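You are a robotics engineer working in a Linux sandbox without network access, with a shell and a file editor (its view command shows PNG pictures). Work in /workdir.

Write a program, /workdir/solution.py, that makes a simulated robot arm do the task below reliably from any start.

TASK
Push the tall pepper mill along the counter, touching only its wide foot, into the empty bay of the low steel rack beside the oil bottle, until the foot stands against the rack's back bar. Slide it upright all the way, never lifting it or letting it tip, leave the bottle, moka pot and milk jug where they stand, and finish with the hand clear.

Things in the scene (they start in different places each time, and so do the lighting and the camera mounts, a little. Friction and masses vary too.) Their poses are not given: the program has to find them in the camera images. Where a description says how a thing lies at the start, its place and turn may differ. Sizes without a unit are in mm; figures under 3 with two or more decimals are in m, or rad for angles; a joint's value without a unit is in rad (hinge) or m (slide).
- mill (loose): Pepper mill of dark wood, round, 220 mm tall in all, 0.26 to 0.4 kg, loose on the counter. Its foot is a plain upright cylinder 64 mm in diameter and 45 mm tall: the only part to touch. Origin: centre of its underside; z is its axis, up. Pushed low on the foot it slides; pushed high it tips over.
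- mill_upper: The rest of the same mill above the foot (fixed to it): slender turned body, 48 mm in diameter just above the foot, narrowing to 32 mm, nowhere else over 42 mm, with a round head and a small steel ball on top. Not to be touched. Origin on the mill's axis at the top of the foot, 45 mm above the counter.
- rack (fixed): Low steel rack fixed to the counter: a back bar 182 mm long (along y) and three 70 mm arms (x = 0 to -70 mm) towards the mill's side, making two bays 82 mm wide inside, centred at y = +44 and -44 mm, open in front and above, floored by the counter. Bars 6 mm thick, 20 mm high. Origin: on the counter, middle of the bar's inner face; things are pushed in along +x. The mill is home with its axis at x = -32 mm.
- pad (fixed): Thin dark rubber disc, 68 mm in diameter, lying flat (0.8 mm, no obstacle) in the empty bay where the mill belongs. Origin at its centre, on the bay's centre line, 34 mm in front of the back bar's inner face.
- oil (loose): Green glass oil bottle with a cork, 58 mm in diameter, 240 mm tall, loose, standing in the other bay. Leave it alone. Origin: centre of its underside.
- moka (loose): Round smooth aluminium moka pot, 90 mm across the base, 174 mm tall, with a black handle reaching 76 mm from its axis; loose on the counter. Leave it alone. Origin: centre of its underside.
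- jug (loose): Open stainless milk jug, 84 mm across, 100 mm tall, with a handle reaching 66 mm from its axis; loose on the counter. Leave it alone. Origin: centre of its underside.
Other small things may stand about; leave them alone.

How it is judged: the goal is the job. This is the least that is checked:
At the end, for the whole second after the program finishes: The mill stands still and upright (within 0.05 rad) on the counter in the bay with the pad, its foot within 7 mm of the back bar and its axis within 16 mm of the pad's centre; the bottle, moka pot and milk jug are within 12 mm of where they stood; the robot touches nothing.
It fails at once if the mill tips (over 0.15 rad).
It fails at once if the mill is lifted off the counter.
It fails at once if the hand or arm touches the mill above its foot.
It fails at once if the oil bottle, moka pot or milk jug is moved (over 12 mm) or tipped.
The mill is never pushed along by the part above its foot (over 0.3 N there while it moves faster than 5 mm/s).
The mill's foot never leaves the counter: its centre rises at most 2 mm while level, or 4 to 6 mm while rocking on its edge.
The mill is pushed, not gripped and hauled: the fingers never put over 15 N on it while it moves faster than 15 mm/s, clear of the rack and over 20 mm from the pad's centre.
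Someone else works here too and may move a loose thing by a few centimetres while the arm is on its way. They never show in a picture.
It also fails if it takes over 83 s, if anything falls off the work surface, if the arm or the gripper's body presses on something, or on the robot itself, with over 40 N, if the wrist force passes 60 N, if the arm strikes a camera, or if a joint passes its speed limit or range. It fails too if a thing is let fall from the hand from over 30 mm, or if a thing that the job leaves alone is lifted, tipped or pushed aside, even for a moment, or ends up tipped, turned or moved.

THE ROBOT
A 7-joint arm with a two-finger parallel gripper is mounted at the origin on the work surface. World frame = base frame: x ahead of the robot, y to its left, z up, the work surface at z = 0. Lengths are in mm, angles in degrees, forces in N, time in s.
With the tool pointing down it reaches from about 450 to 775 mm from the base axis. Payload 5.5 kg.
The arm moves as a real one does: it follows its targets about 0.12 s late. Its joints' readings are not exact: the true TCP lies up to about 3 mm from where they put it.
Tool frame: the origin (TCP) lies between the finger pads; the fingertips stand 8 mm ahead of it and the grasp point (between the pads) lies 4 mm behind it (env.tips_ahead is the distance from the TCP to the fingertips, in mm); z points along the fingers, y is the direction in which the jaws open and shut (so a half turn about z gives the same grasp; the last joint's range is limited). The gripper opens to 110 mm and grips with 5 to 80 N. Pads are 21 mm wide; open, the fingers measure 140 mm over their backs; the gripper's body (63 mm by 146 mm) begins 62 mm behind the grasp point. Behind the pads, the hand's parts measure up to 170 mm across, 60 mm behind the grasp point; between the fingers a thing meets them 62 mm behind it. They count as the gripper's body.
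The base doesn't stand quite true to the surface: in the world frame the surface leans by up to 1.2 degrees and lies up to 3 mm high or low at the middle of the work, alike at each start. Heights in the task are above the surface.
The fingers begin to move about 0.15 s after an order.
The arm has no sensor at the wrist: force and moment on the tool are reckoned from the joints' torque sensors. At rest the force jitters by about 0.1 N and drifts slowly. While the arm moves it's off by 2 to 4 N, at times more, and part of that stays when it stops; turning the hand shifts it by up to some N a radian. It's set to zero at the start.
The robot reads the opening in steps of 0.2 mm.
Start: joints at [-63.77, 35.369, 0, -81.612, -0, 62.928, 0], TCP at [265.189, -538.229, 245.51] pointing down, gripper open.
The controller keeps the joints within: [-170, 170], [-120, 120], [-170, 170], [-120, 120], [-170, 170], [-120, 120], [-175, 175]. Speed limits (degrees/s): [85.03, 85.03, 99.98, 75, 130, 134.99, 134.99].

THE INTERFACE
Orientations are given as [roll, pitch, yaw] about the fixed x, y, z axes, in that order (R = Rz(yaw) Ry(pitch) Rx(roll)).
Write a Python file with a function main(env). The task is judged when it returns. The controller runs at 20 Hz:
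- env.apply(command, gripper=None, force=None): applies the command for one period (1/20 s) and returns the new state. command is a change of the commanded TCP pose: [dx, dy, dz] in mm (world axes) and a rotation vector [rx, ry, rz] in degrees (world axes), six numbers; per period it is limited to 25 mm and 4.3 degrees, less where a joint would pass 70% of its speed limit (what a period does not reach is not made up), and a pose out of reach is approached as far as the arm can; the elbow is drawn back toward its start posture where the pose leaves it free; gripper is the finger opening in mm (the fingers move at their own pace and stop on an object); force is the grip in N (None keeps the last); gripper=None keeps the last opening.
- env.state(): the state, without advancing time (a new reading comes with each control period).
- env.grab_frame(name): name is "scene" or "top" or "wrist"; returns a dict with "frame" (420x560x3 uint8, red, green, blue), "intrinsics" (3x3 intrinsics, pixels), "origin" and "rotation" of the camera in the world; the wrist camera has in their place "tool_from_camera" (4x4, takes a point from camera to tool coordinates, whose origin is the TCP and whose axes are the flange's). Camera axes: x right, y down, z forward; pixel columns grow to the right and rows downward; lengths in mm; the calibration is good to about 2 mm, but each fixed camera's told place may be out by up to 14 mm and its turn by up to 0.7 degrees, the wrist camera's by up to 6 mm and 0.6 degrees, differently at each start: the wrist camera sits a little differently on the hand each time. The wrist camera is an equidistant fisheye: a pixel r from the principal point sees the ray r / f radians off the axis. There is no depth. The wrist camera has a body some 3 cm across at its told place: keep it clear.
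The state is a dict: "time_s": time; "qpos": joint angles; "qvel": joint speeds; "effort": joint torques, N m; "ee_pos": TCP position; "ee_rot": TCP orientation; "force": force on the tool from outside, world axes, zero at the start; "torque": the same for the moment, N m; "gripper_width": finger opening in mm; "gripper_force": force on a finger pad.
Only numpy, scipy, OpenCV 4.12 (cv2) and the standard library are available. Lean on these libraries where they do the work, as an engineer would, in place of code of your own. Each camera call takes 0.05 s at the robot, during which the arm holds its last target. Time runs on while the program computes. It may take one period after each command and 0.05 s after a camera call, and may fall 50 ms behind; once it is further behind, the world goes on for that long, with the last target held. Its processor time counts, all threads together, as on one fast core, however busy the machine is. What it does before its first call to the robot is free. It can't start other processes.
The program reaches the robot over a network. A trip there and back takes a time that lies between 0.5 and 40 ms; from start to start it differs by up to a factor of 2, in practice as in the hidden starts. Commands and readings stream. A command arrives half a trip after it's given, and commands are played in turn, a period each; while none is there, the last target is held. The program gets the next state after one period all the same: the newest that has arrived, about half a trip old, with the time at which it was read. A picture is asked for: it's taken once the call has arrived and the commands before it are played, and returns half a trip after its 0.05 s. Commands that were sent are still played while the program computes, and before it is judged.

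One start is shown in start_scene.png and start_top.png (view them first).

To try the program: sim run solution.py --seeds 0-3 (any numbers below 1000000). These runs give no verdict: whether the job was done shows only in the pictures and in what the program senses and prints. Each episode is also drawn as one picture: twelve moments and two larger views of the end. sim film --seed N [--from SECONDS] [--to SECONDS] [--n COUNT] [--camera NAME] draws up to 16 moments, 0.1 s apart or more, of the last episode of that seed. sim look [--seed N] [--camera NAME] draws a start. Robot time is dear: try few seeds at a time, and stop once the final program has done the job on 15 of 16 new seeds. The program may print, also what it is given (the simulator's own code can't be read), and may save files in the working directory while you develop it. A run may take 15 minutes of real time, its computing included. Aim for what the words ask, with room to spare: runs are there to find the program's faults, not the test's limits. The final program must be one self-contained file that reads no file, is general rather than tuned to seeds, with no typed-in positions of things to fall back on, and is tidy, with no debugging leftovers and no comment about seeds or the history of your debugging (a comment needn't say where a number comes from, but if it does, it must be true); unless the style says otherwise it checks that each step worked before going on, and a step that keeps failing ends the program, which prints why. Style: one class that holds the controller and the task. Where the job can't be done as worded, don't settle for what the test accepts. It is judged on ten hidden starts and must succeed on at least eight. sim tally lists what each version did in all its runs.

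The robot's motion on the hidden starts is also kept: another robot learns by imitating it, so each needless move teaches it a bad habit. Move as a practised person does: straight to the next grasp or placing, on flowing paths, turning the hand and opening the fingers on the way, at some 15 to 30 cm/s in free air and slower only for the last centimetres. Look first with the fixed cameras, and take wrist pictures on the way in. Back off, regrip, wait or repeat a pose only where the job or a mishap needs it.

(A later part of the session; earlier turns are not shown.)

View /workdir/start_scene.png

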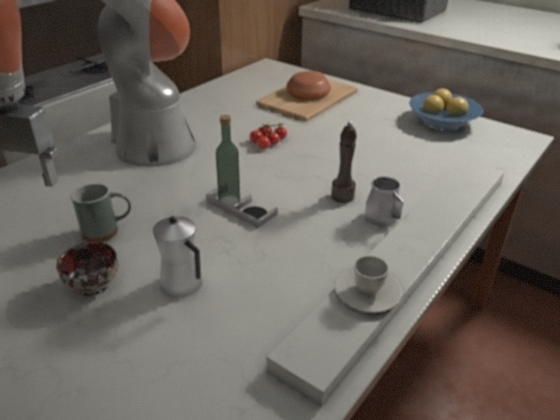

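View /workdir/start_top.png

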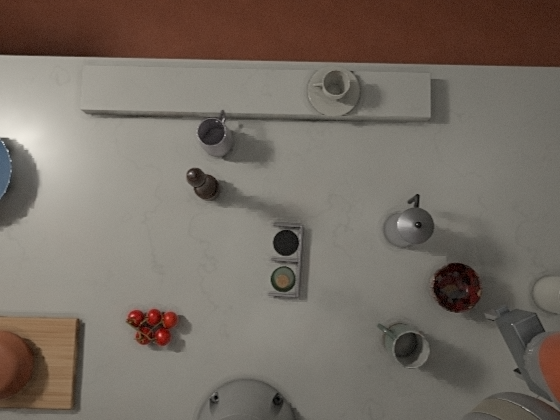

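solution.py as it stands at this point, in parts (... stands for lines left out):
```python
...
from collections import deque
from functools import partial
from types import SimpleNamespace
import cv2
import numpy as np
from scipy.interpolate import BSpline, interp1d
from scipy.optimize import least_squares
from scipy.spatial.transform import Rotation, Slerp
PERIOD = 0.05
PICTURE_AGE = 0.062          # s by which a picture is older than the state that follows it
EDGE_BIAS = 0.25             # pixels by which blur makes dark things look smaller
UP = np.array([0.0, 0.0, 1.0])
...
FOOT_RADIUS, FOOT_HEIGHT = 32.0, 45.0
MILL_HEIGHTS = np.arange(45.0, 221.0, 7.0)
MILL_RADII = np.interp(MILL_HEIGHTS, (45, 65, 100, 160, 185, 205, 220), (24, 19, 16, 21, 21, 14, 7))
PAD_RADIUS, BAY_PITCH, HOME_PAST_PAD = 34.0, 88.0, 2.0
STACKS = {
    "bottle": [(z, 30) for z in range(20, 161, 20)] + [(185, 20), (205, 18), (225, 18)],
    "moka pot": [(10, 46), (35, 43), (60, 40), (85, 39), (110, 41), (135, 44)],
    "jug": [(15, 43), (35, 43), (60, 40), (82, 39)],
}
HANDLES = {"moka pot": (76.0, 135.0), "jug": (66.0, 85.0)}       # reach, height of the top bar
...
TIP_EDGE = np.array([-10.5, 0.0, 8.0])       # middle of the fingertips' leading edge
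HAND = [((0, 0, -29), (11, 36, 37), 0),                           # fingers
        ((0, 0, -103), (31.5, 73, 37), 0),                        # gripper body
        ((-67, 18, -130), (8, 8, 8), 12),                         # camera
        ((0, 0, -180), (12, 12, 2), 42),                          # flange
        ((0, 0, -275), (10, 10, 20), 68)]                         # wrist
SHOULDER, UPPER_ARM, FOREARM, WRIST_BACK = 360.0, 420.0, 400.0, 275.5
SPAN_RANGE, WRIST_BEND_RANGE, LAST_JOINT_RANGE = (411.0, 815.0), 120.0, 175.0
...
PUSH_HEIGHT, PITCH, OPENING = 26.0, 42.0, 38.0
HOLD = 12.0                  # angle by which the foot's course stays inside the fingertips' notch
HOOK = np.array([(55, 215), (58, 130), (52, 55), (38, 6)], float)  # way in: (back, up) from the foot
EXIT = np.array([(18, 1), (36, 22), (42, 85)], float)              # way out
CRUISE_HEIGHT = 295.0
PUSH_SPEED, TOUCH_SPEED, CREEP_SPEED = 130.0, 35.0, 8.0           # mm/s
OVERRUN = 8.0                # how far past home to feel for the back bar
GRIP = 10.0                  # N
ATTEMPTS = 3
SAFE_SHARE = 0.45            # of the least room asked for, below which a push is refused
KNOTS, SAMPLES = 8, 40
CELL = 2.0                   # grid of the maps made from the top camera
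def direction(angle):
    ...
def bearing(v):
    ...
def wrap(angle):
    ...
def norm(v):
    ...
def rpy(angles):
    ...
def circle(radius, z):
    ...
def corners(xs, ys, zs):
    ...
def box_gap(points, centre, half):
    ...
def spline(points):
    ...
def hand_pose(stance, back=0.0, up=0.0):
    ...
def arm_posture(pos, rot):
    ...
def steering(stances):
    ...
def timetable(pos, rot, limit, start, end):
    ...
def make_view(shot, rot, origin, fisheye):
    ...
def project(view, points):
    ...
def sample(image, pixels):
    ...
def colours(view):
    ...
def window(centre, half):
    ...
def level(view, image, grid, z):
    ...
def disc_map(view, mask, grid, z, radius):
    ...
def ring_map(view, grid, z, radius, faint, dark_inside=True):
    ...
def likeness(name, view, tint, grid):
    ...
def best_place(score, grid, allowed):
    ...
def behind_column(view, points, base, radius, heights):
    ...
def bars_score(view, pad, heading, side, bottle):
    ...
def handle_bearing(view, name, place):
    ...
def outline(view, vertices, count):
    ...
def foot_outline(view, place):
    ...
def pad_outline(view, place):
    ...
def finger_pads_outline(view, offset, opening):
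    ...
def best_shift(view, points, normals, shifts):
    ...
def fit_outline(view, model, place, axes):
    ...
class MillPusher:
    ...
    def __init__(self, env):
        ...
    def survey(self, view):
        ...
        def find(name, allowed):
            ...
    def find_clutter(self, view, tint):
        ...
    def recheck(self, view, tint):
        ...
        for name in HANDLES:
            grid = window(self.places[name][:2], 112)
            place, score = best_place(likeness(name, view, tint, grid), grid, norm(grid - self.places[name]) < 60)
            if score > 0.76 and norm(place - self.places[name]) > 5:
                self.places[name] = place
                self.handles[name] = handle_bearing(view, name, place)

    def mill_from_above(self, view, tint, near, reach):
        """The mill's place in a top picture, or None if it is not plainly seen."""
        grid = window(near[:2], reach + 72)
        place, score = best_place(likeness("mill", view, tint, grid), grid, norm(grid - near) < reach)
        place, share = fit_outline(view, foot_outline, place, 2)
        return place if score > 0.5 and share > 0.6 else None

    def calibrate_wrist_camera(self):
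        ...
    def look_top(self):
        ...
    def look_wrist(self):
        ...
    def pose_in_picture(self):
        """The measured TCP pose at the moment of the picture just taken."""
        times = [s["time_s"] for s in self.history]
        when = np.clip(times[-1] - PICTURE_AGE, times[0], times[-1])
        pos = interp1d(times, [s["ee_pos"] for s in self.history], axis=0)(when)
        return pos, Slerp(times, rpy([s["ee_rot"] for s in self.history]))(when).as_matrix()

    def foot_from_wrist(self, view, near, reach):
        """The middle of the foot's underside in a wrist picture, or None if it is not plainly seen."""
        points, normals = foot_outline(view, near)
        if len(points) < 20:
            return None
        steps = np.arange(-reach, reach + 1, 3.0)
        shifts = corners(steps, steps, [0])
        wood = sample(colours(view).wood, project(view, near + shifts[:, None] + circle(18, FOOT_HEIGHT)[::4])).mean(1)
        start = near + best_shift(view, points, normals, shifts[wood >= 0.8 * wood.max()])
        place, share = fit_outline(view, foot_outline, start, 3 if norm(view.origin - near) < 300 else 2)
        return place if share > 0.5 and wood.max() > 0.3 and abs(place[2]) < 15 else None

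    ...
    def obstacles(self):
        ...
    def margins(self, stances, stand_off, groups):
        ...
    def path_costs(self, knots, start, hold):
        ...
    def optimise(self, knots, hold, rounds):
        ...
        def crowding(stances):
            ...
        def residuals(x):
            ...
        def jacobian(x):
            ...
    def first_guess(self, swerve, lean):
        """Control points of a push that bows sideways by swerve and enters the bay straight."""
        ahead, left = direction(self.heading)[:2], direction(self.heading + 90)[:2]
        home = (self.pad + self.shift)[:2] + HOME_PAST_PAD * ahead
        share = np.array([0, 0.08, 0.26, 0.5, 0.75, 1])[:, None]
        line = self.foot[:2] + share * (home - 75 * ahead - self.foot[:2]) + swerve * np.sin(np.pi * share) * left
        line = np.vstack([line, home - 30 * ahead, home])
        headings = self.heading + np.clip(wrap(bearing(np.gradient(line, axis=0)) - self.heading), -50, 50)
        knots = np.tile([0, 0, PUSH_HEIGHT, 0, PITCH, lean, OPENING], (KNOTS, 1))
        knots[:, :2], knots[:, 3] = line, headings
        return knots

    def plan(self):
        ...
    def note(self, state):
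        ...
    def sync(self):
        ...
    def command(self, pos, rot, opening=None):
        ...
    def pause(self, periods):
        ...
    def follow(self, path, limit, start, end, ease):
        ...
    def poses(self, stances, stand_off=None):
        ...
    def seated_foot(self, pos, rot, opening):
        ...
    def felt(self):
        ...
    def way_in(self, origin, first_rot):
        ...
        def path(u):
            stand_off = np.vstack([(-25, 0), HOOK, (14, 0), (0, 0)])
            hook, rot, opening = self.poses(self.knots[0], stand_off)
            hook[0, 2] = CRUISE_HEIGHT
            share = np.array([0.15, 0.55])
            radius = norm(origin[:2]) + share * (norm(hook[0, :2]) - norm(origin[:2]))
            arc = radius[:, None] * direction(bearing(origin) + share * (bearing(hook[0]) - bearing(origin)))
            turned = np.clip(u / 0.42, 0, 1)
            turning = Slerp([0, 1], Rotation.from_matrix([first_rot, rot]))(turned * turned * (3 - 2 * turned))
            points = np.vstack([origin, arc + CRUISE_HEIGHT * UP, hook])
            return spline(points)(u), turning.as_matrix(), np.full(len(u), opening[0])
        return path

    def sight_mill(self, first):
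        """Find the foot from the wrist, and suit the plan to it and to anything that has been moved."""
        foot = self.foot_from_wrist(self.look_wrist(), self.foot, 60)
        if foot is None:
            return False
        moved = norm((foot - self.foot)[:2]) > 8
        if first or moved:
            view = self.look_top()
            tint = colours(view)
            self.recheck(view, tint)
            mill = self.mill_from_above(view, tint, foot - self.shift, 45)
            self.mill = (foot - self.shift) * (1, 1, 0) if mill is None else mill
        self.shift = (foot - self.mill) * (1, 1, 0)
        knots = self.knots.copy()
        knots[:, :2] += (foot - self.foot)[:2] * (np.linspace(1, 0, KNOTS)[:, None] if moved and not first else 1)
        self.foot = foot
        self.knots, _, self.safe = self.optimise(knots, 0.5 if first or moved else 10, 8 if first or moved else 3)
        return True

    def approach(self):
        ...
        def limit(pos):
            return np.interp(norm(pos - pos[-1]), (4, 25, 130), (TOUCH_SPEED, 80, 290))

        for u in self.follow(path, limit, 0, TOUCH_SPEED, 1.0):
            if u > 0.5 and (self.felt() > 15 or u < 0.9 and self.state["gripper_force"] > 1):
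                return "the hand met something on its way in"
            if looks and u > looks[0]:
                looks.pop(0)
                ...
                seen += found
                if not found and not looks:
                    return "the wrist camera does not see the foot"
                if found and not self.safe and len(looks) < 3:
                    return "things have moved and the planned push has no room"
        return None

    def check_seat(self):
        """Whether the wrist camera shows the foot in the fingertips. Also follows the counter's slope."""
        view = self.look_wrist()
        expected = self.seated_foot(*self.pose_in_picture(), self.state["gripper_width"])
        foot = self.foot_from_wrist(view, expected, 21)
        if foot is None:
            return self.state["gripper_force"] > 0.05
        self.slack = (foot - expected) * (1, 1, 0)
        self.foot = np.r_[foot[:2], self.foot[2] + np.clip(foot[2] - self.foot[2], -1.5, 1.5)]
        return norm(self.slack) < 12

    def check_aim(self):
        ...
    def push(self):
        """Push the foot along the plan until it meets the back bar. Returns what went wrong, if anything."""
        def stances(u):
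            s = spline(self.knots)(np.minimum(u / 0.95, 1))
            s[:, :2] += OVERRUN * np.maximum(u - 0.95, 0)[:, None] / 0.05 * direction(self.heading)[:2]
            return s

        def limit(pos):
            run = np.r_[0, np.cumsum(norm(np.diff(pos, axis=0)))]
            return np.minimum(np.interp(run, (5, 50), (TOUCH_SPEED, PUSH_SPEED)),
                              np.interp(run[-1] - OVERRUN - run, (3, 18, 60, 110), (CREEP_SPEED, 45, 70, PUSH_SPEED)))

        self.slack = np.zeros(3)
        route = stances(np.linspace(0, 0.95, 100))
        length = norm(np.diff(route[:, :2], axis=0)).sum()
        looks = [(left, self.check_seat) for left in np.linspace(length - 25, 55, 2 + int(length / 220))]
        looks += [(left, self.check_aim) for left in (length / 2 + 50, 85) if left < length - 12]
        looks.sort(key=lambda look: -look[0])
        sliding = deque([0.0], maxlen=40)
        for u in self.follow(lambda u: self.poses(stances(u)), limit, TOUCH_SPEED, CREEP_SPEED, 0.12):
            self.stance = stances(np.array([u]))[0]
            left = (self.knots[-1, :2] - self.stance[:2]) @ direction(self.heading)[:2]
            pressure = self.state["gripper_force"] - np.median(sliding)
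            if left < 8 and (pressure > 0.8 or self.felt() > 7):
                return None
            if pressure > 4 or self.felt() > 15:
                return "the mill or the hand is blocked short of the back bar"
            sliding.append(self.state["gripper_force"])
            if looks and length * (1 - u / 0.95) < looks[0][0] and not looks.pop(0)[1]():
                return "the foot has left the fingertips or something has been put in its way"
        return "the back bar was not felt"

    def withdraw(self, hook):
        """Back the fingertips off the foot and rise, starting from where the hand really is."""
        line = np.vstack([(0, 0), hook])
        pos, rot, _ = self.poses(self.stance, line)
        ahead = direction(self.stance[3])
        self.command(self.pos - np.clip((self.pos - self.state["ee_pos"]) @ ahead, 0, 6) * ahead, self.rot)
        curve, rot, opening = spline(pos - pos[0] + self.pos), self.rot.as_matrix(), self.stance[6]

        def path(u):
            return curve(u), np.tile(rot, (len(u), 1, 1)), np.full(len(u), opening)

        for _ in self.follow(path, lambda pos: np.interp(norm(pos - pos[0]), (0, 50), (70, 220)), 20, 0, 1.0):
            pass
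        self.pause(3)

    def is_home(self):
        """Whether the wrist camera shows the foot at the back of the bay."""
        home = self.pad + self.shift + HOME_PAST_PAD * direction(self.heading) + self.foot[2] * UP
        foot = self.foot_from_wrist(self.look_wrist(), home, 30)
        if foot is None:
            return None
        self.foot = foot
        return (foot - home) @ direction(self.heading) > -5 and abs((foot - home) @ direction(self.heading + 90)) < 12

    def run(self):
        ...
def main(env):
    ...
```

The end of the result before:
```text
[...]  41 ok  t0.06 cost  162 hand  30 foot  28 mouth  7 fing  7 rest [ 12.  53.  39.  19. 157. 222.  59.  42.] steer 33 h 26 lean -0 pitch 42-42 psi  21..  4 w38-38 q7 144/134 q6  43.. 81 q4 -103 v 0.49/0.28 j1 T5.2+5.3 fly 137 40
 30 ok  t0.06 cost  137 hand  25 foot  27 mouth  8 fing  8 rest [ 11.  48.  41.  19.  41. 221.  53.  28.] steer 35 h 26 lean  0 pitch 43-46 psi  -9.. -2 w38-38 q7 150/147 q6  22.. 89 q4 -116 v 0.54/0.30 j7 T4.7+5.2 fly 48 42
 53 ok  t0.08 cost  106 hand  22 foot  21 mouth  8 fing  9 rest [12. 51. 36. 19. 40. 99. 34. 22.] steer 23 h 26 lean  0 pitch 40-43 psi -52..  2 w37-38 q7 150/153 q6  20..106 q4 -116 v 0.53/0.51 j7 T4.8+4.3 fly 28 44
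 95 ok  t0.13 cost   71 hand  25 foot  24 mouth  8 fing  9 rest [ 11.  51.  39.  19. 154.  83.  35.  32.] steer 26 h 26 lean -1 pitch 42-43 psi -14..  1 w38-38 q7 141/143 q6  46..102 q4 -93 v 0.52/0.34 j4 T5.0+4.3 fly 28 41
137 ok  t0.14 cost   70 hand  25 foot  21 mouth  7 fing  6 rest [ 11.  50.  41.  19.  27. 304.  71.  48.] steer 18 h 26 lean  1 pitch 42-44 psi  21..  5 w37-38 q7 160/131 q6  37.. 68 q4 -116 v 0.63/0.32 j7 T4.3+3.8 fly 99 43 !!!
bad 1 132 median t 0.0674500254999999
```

```bash
cd /workdir; python3 - <<'E'
s=open('solution.py').read()
def rep(a,b):
    global s
    assert s.count(a)==1,a
    s=s.replace(a,b)
rep('''        line = self.foot[:2] + share * (home - 75 * ahead - self.foot[:2]) + swerve * np.sin(np.pi * share) * left
        line = np.vstack([line, home - 30 * ahead, home])
''','''        lead = min(75, 0.6 * (home - self.foot[:2]) @ ahead) * ahead
        line = self.foot[:2] + share * (home - lead - self.foot[:2]) + swerve * np.sin(np.pi * share) * left
        line = np.vstack([line, home - 0.4 * lead, home])
''')
rep('''            stand_off = np.vstack([(-25, 0), HOOK, (14, 0), (0, 0)])
''','''            behind = (self.knots[0, :3] - origin) @ direction(self.knots[0, 3]) - FOOT_RADIUS
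            stand_off = np.vstack([(np.clip(behind, -25, HOOK[0, 0]), 0), HOOK, (14, 0), (0, 0)])
''')
a=s.index("    def withdraw("); b=s.index("    def is_home")
s=s[:a]+'''    def withdraw(self, steps):
        """Take the load off the fingertips, then move them away by the (back, up) steps."""
        rot, opening = self.rot.as_matrix(), self.state["gripper_width"]
        ahead = direction(bearing(rot[:, 1]) - 90)
        self.command(self.pos - np.clip((self.pos - self.state["ee_pos"]) @ ahead, 0, 10) * ahead, self.rot)
        curve = spline(self.pos + np.vstack([(0, 0), steps]) @ np.array([-ahead, UP]))

        def path(u):
            return curve(u), np.tile(rot, (len(u), 1, 1)), np.full(len(u), opening)

        for _ in self.follow(path, lambda pos: np.interp(norm(pos - pos[0]), (0, 50), (70, 220)), 20, 0, 1.0):
            pass
        self.pause(2)

    def start_over(self):
        """After a mishap: rise above everything and look again."""
        rise = max(CRUISE_HEIGHT - self.pos[2], 20)
        self.withdraw([(12, 0), (18, 0.2 * rise), (18, rise)])
        self.pause(4)
        self.sync()
        view = self.look_top()
        tint = colours(view)
        self.recheck(view, tint)
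        mill = self.mill_from_above(view, tint, (self.foot - self.shift) * (1, 1, 0), 90)
        self.mill = (self.foot - self.shift) * (1, 1, 0) if mill is None else mill
        self.foot = self.mill + self.shift + self.foot[2] * UP

'''+s[b:]
a=s.index("    def is_home"); b=s.index("def main")
s=s[:a]+'''    def finish(self):
        """Take the hand clear and check that the mill has stayed home. Returns what went wrong, if anything."""
        self.withdraw(EXIT)
        home = self.pad + self.shift + HOME_PAST_PAD * direction(self.heading) + self.foot[2] * UP
        foot = self.foot_from_wrist(self.look_wrist(), home, 30)
        if foot is None:
            print("The foot was felt to reach the back bar, but is not plainly seen there.")
            return None
        self.foot = foot
        short, aside = (home - foot) @ direction(self.heading), (home - foot) @ direction(self.heading + 90)
        return None if short < 6 and abs(aside) < 12 else "the mill stands short of the back bar"

    def run(self):
        self.survey(self.look_top())
        self.calibrate_wrist_camera()
        self.foot = self.mill.copy()
        for _ in range(ATTEMPTS):
            self.plan()
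            trouble = self.approach() or self.push() or self.finish()
            if trouble is None:
                print("The mill stands in its bay, against the back bar.")
                return
            print(f"Mishap: {trouble}.")
            self.start_over()
        raise RuntimeError(f"{ATTEMPTS} attempts failed; in the last, {trouble}")


'''+s[b:]
rep('''            self.stance = stances(np.array([u]))[0]
            left = (self.knots[-1, :2] - self.stance[:2]) @ direction(self.heading)[:2]
''','''            self.foot[:2] = stances(np.array([u]))[0, :2]
            left = (self.knots[-1, :2] - self.foot[:2]) @ direction(self.heading)[:2]
''')
rep("self.foot = np.r_[foot[:2], self.foot[2] + np.clip(foot[2] - self.foot[2], -1.5, 1.5)]","self.foot = np.r_[foot[:2], self.foot[2] + np.clip(foot[2] - self.foot[2], -1.5, 1.5)]")
open('solution.py','w').write(s)
E
cat > dev/tail.py <<'E'

# ---- development logging
import pickle, time, glob, os
np.set_printoptions(precision=1, suppress=True, linewidth=200)
class Rec:
    def __init__(s, env): s.env=env; s.log=[]; s.pics=[]
    def state(s): return s.env.state()
    def apply(s,c,**k):
        r=s.env.apply(c,**k); s.log.append((np.array(c),r,s.m.phase)); return r
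    def grab_frame(s,n):
        d=s.env.grab_frame(n); s.pics.append((n,d,s.env.state(),len(s.log))); return d
def main(env):
    rec=Rec(env); m=MillPusher(rec); rec.m=m; m.phase='init'
    T=lambda:'%5.2f'%m.state['time_s']
    def wrap_(name,fn):
        f=getattr(m,name)
        def g(*a,**k):
            t=time.process_time(); r=f(*a,**k); fn(a,r,time.process_time()-t); return r
        setattr(m,name,g)
    for ph in('approach','push','finish','start_over'):
        def mk(ph,f):
            def g():
                m.phase=ph; r=f(); print(T(),ph,'->',r); return r
            return g
        setattr(m,ph,mk(ph,getattr(m,ph)))
    def rel(p): return np.array([(p-m.pad-m.shift)@direction(m.heading),(p-m.pad-m.shift)@direction(m.heading+90)])
    def pl(a,r,t):
        s=m.basis@m.knots; g=m.obstacles(); room=m.margins(s,np.zeros((len(s),2)),g)[0].min(0)
        print('plan %.2fs'%t,'pad',m.pad[:2],'hd %.1f'%m.heading,'mill',rel(m.foot),{k[:3]:rel(p+m.shift).round().tolist() for k,p in m.places.items()},'room %.0f'%room[:len(g)].min(),m.knots[0,2:],m.knots[-1,2:])
    wrap_('plan',pl)
    wrap_('sight_mill',lambda a,r,t:print(T(),' sight',r,m.foot,'shift',m.shift[:2],'z%.0f'%m.state['ee_pos'][2],getattr(m,'safe',None),'%.2fs'%t))
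    wrap_('check_seat',lambda a,r,t:print(T(),' seat',r,m.slack[:2],'floor %.1f'%m.foot[2],'gf %.2f'%m.state['gripper_force'],'%.2fs'%t))
    wrap_('check_aim',lambda a,r,t:print(T(),' aim',r,m.shift[:2],'left',rel(m.foot),'%.2fs'%t))
    wrap_('mill_from_above',lambda a,r,t:r is None and print('  top: mill not seen'))
    wrap_('foot_from_wrist',lambda a,r,t:r is None and print('  wrist: foot not seen'))
    old={}
    def rc(a,r,t):
        for k,p in m.places.items():
            if k in old and norm(old[k]-p)>1: print('  MOVED',k,p-old[k])
            old[k]=p.copy()
    wrap_('recheck',rc); wrap_('survey',rc)
    try: m.run()
    except RuntimeError as e: print('Stopped',e)
    Q=np.array([l[1]['qpos'] for l in rec.log] or [np.zeros(7)]); gf=[l[1]['gripper_force'] for l in rec.log] or [0]
    print('END rel',rel(m.foot),'gfmax %.1f'%max(gf),'q7 %.0f q6 %.0f..%.0f q4 %.0f'%(Q[:,6].max(),Q[:,5].min(),Q[:,5].max(),Q[:,3].min()),'drift',m.pos-m.state['ee_pos'])
    tag='%d_%d'%(m.pad[0],-m.pad[1]); print('tag',tag)
    for n in('top','scene'): rec.grab_frame(n)
    pickle.dump((rec.log,rec.pics,{k:v for k,v in m.__dict__.items() if isinstance(v,(np.ndarray,dict,float,int))}),open(f'/workdir/dev/data/r_{tag}.pkl','wb'))
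E
cat > dev/go.sh <<'E'
cd /workdir; cat solution.py dev/tail.py > dev/dbg.py; sim run dev/dbg.py --seeds $1
E
sh dev/go.sh 0-1
```

```text
seed 0: ran (13.59 s, 0.2 s of it while the program computed)
  peaks (forces smoothed over 0.04 s; joint_speed as a share of its limit): {'wrist_N': 6.06, 'joint_speed': 0.52}
  printed:
    plan 0.04s pad [ 508.4 -138.7] hd -101.5 mill [-360.   -30.4] {'bot': [-3.0, -89.0], 'mok': [-239.0, 167.0], 'jug': [225.0, 74.0]} room 27 [ 26.  -95.5  42.2   0.   38. ] [  26. -101.   43.    0.   38.]
     4.50  sight True [542.  218.1   0. ] shift [-8.2 -2. ] z159 True 0.10s
     4.77  sight True [541.4 217.9   0. ] shift [-8.8 -2.2] z114 True 0.05s
     5.08  sight True [540.5 217.1  -1.9] shift [-9.7 -3. ] z67 True 0.04s
     5.39  sight True [540.3 218.4  -0.4] shift [-9.9 -1.7] z37 True 0.05s
     5.99 approach -> None
      wrist: foot not seen
     6.61  seat True [0. 0.] floor -0.4 gf 0.19 0.03s
     7.53  aim True [-12.2  -5.2] left [-232.   -14.5] 0.04s
     7.88  seat True [-0.1  0. ] floor -1.9 gf 0.22 0.02s
     8.80  aim True [-10.2  -3.3] left [-80.4  -4.6] 0.05s
     9.26  seat True [-0.2  0. ] floor -3.4 gf 0.38 0.03s
    11.01 push -> None
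      wrist: foot not seen
    The foot was felt to reach the back bar, but is not plainly seen there.
    12.18 finish -> None
    The mill stands in its bay, against the back bar.
    END rel [2.4 0. ] gfmax 2.6 q7 141 q6 48..102 q4 -93 drift [-0.   0.1  0.2]
    tag 508_138
seed 1: ran (12.86 s, 0.39 s of it while the program computed)
  peaks (forces smoothed over 0.04 s; joint_speed as a share of its limit): {'wrist_N': 5.48, 'joint_speed': 0.52}
  printed:
    plan 0.12s pad [587.  -37.7] hd -77.4 mill [-167.5  116.6] {'bot': [-2.0, -91.0], 'mok': [331.0, -124.0], 'jug': [-47.0, 135.0]} room 27 [ 26.  -94.8  36.5  -3.9  39.8] [ 26.  -79.4  42.   -3.9  37.9]
     4.53  sight True [678.2 133.6   0. ] shift [ 14.2 -17.5] z170 True 0.12s
     4.90  sight True [677.7 132.9  -3.9] shift [ 13.6 -18.2] z112 True 0.04s
     5.22  sight True [677.4 132.7  -3.2] shift [ 13.4 -18.4] z62 True 0.04s
     5.53  sight True [677.3 133.4  -1.8] shift [ 13.2 -17.7] z35 True 0.03s
     6.12 approach -> None
     6.73  seat True [ 0.3 -0.3] floor -2.8 gf 0.27 0.01s
     7.09  aim True [ 13.1 -18.3] left [-124.5   69.6] 0.06s
     7.86  aim True [ 12.3 -18.8] left [-73.5  17.8] 0.06s
     8.32  seat True [0.  0.2] floor -3.6 gf 0.81 0.02s
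    10.28 push -> None
    11.44 finish -> None
    The mill stands in its bay, against the back bar.
    END rel [-3.5 -0.7] gfmax 3.3 q7 139 q6 39..97 q4 -91 drift [-0.1  0.   0.2]
    tag 587_37
seed 0 drawn, picture: /workdir/pics/film_15_0.png
seed 1 drawn, picture: /workdir/pics/film_15_1.png
2 run
```

View /workdir/pics/film_15_1.png

```bash
cd /workdir/dev; cat > see.py <<'E'
import sys,pickle,cv2,numpy as np
np.set_printoptions(precision=2,suppress=True,linewidth=200)
rows=[]
for tag in sys.argv[1:]:
    log,pics,m=pickle.load(open(f'data/r_{tag}.pkl','rb'))
    W=[p for p in pics if p[0]=='wrist'][1:]
    I=[p[1]['frame'][40:400,130:490,::-1] for p in W]
    import solution_shim as S
    s=[p for p in pics if p[0]=='top'][-1][1]; v=S.make_view(s,S.rpy(s['rotation']).as_matrix(),s['origin'],False); c=S.project(v,m['pad'])
    I.append(cv2.resize(cv2.getRectSubPix(s['frame'][...,::-1].copy(),(72,72),tuple(c)),(360,360),interpolation=cv2.INTER_CUBIC))
    I=I[-10:]+[I[0]*0]*(10-len(I)); rows+=[np.hstack(I[:5]),np.hstack(I[5:10])]
    n=max(i for i,l in enumerate(log) if l[2]=='push')
    for l in log[n-22:n+8]: print(l[2],'%.2f'%l[1]['time_s'],l[0][:3],l[1]['ee_pos'],l[1]['force'],'%.2f'%l[1]['gripper_force'],'%.1f'%l[1]['gripper_width'])
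cv2.imwrite('o.png',cv2.convertScaleAbs(np.vstack(rows),alpha=1.4))
E
echo "import sys; sys.path.insert(0,'..')
from solution import *" > solution_shim.py; python3 see.py 508_138 587_37
```

View /workdir/dev/o.png

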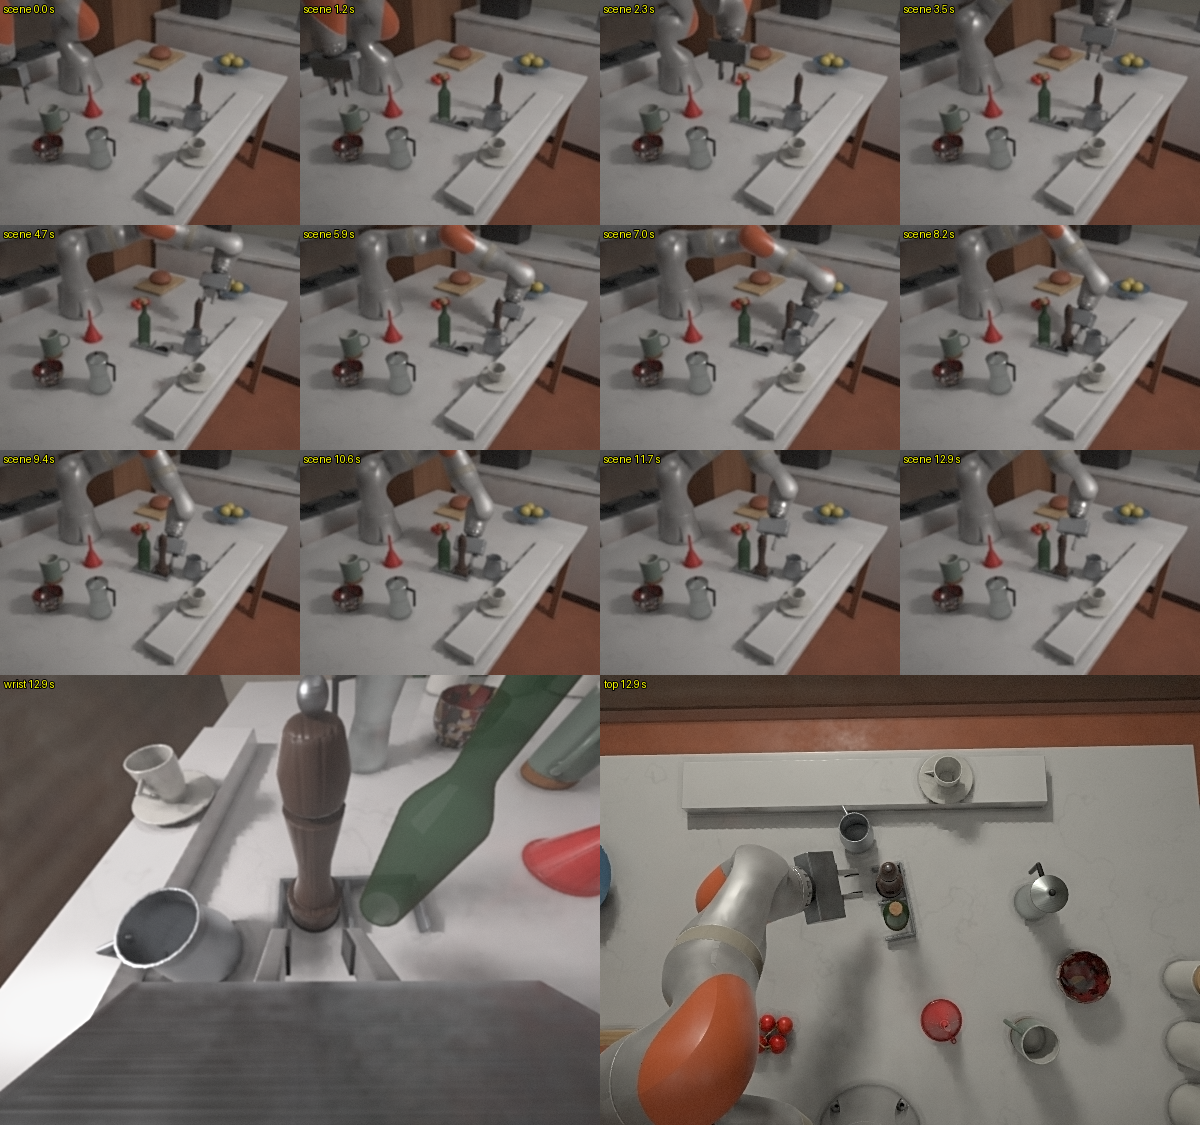

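```text
push 9.91 [-0.36 -2.22 -0.01] [509.15 -83.28  21.41] [ 3.2  -3.08 -1.35] 0.59 38.0
push 9.96 [-0.34 -2.01 -0.01] [508.77 -85.61  21.4 ] [ 2.99 -4.17 -1.84] 0.59 38.0
push 10.01 [-0.3  -1.79 -0.01] [508.42 -87.81  21.39] [ 2.14 -3.68 -3.09] 0.59 38.0
push 10.06 [-0.27 -1.58 -0.  ] [508.12 -89.85  21.39] [ 3.23 -1.96 -2.59] 0.59 38.0
push 10.11 [-0.24 -1.4  -0.  ] [507.76 -91.7   21.38] [ 2.81 -1.51 -1.67] 0.58 38.0
push 10.16 [-0.21 -1.24 -0.  ] [507.48 -93.35  21.38] [ 4.11 -1.74 -2.23] 0.58 38.0
push 10.21 [-0.19 -1.11 -0.  ] [507.24 -94.81  21.37] [ 3.44 -2.6  -3.33] 0.58 38.0
push 10.26 [-0.16 -0.93 -0.  ] [507.   -96.11  21.36] [ 3.52 -3.16 -3.11] 0.58 38.0
push 10.31 [-0.15 -0.88 -0.  ] [506.81 -97.25  21.36] [ 3.86 -3.27 -2.9 ] 0.58 38.0
push 10.36 [-0.13 -0.72 -0.  ] [506.63 -98.27  21.35] [ 3.49 -3.45 -2.26] 0.59 38.0
push 10.41 [-0.13 -0.72 -0.  ] [506.48 -99.17  21.36] [ 3.41 -2.4  -2.85] 0.58 38.0
push 10.46 [-0.09 -0.53 -0.  ] [506.34 -99.96  21.35] [ 3.64 -2.01 -3.26] 0.59 38.0
push 10.51 [-0.09 -0.52 -0.  ] [ 506.21 -100.66   21.35] [ 3.31 -1.6  -3.06] 0.58 38.0
push 10.56 [-0.09 -0.52 -0.  ] [ 506.1  -101.26   21.35] [ 3.03 -1.81 -2.96] 0.59 38.0
push 10.61 [-0.07 -0.41 -0.  ] [ 506.   -101.81   21.35] [ 3.53 -2.09 -2.87] 0.59 38.0
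push 10.66 [-0.07 -0.41 -0.  ] [ 505.91 -102.33   21.35] [ 4.04 -2.7  -2.8 ] 0.59 38.0
push 10.71 [-0.07 -0.41 -0.  ] [ 505.84 -102.78   21.35] [ 3.58 -2.36 -2.6 ] 0.59 38.0
push 10.76 [-0.07 -0.41 -0.  ] [ 505.76 -103.2    21.34] [ 3.1  -2.32 -2.37] 0.59 38.0
push 10.81 [-0.07 -0.39 -0.  ] [ 505.68 -103.62   21.34] [ 3.29 -2.17 -2.16] 0.59 38.0
push 10.86 [-0.07 -0.39 -0.  ] [ 505.61 -104.03   21.34] [ 3.24 -1.88 -1.96] 0.59 38.0
push 10.91 [-0.07 -0.39 -0.  ] [ 505.53 -104.43   21.34] [ 3.51 -1.82 -2.33] 0.59 38.0
push 10.96 [-0.08 -0.44 -0.  ] [ 505.48 -104.81   21.34] [ 3.49 -0.52 -2.55] 1.10 38.0
push 11.01 [-0.07 -0.37 -0.  ] [ 505.45 -105.13   21.32] [ 3.82  1.29 -2.06] 1.84 38.0
finish 11.06 [0.21 1.06 0.  ] [ 505.44 -105.41   21.31] [ 3.94  2.71 -1.11] 2.58 38.0
finish 11.11 [0.24 1.24 0.1 ] [ 505.45 -105.33   21.33] [ 3.15  0.89 -1.65] 1.82 38.0
finish 11.16 [0.34 1.77 0.27] [ 505.5  -104.84   21.38] [ 2.71 -2.63 -3.69] 0.63 38.0
finish 11.21 [0.45 2.31 0.56] [ 505.63 -103.88   21.5 ] [ 2.61 -4.15 -5.07] 0.00 38.0
finish 11.26 [0.55 2.84 1.05] [ 505.91 -102.3    21.77] [ 1.65 -5.02 -5.11] 0.00 38.0
finish 11.31 [0.64 3.3  1.77] [ 506.3  -100.17   22.34] [ 1.98 -4.67 -5.75] 0.00 38.0
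finish 11.36 [0.71 3.64 2.72] [506.81 -97.51  23.36] [ 1.53 -4.46 -5.96] 0.00 38.0
push 9.18 [ 0.1  -1.26 -0.  ] [591.64  -7.51  21.39] [-1.59  3.89  4.09] 1.05 38.0
push 9.22 [ 0.09 -1.11 -0.  ] [591.75  -8.98  21.39] [-1.63  5.15  4.15] 1.05 38.0
push 9.28 [ 0.08 -0.98 -0.  ] [591.84 -10.3   21.38] [-2.59  5.65  2.6 ] 1.06 38.0
push 9.32 [ 0.08 -0.87 -0.  ] [591.94 -11.46  21.38] [-2.55  6.23  3.83] 1.06 38.0
push 9.38 [ 0.07 -0.77 -0.  ] [592.02 -12.49  21.38] [-2.48  4.79  3.59] 1.06 38.0
push 9.43 [ 0.06 -0.66 -0.  ] [592.1  -13.39  21.37] [-2.57  4.91  2.78] 1.06 38.0
push 9.47 [ 0.05 -0.59 -0.  ] [592.17 -14.2   21.38] [-1.68  4.56  3.25] 1.06 38.0
push 9.53 [ 0.05 -0.54 -0.  ] [592.23 -14.9   21.38] [-1.92  5.06  3.54] 1.07 38.0
push 9.57 [ 0.04 -0.46 -0.  ] [592.33 -15.5   21.38] [-1.55  5.48  3.94] 1.07 38.0
push 9.62 [ 0.04 -0.44 -0.  ] [592.36 -16.07  21.38] [-1.64  5.33  4.31] 1.08 38.0
push 9.68 [ 0.04 -0.41 -0.  ] [592.39 -16.57  21.37] [-1.32  5.61  4.01] 1.08 38.0
push 9.72 [ 0.04 -0.4  -0.  ] [592.44 -17.03  21.38] [-1.54  5.55  4.44] 1.08 38.0
push 9.78 [ 0.04 -0.4  -0.  ] [592.47 -17.45  21.38] [-2.8   5.54  4.58] 1.08 38.0
push 9.82 [ 0.04 -0.4  -0.  ] [592.5  -17.87  21.37] [-2.72  5.26  4.24] 1.08 38.0
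push 9.88 [ 0.04 -0.4   0.  ] [592.54 -18.27  21.37] [-3.1   5.32  3.75] 1.08 38.0
push 9.93 [ 0.04 -0.4   0.  ] [592.58 -18.67  21.37] [-3.26  5.22  3.73] 1.08 38.0
push 9.97 [ 0.04 -0.4   0.  ] [592.62 -19.06  21.37] [-3.18  4.85  3.  ] 1.08 38.0
push 10.03 [ 0.08 -0.4   0.  ] [592.65 -19.45  21.37] [-3.03  4.86  3.3 ] 1.08 38.0
push 10.07 [ 0.09 -0.38 -0.  ] [592.7  -19.87  21.37] [-2.44  4.62  3.55] 1.08 38.0
push 10.12 [ 0.09 -0.39 -0.  ] [592.74 -20.24  21.36] [-2.57  4.78  3.88] 1.08 38.0
push 10.18 [ 0.09 -0.39 -0.  ] [592.83 -20.66  21.36] [-1.71  4.57  3.8 ] 1.07 38.0
push 10.22 [ 0.09 -0.39 -0.  ] [592.92 -21.07  21.37] [-2.17  5.47  3.26] 1.63 38.0
push 10.28 [ 0.09 -0.39 -0.  ] [593.02 -21.35  21.35] [-2.87  7.06  3.94] 2.42 38.0
finish 10.32 [-0.19  1.01  0.  ] [593.12 -21.58  21.32] [-3.58  8.86  5.15] 3.29 38.0
finish 10.38 [-0.23  1.24  0.1 ] [593.11 -21.52  21.33] [-2.87  7.23  4.69] 2.64 38.0
finish 10.43 [-0.33  1.77  0.27] [592.99 -21.1   21.4 ] [-1.56  3.61  3.65] 0.97 38.0
finish 10.47 [-0.43  2.32  0.56] [592.75 -20.13  21.52] [-0.84  3.5   2.54] 0.00 38.0
finish 10.53 [-0.52  2.84  1.05] [592.44 -18.56  21.8 ] [-1.34  3.7   2.32] 0.00 38.0
finish 10.57 [-0.61  3.3   1.77] [592.02 -16.42  22.36] [-1.14  3.01  1.28] 0.00 38.0
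finish 10.62 [-0.67  3.65  2.72] [591.52 -13.74  23.38] [-0.53  2.2   0.28] 0.00 38.0
```

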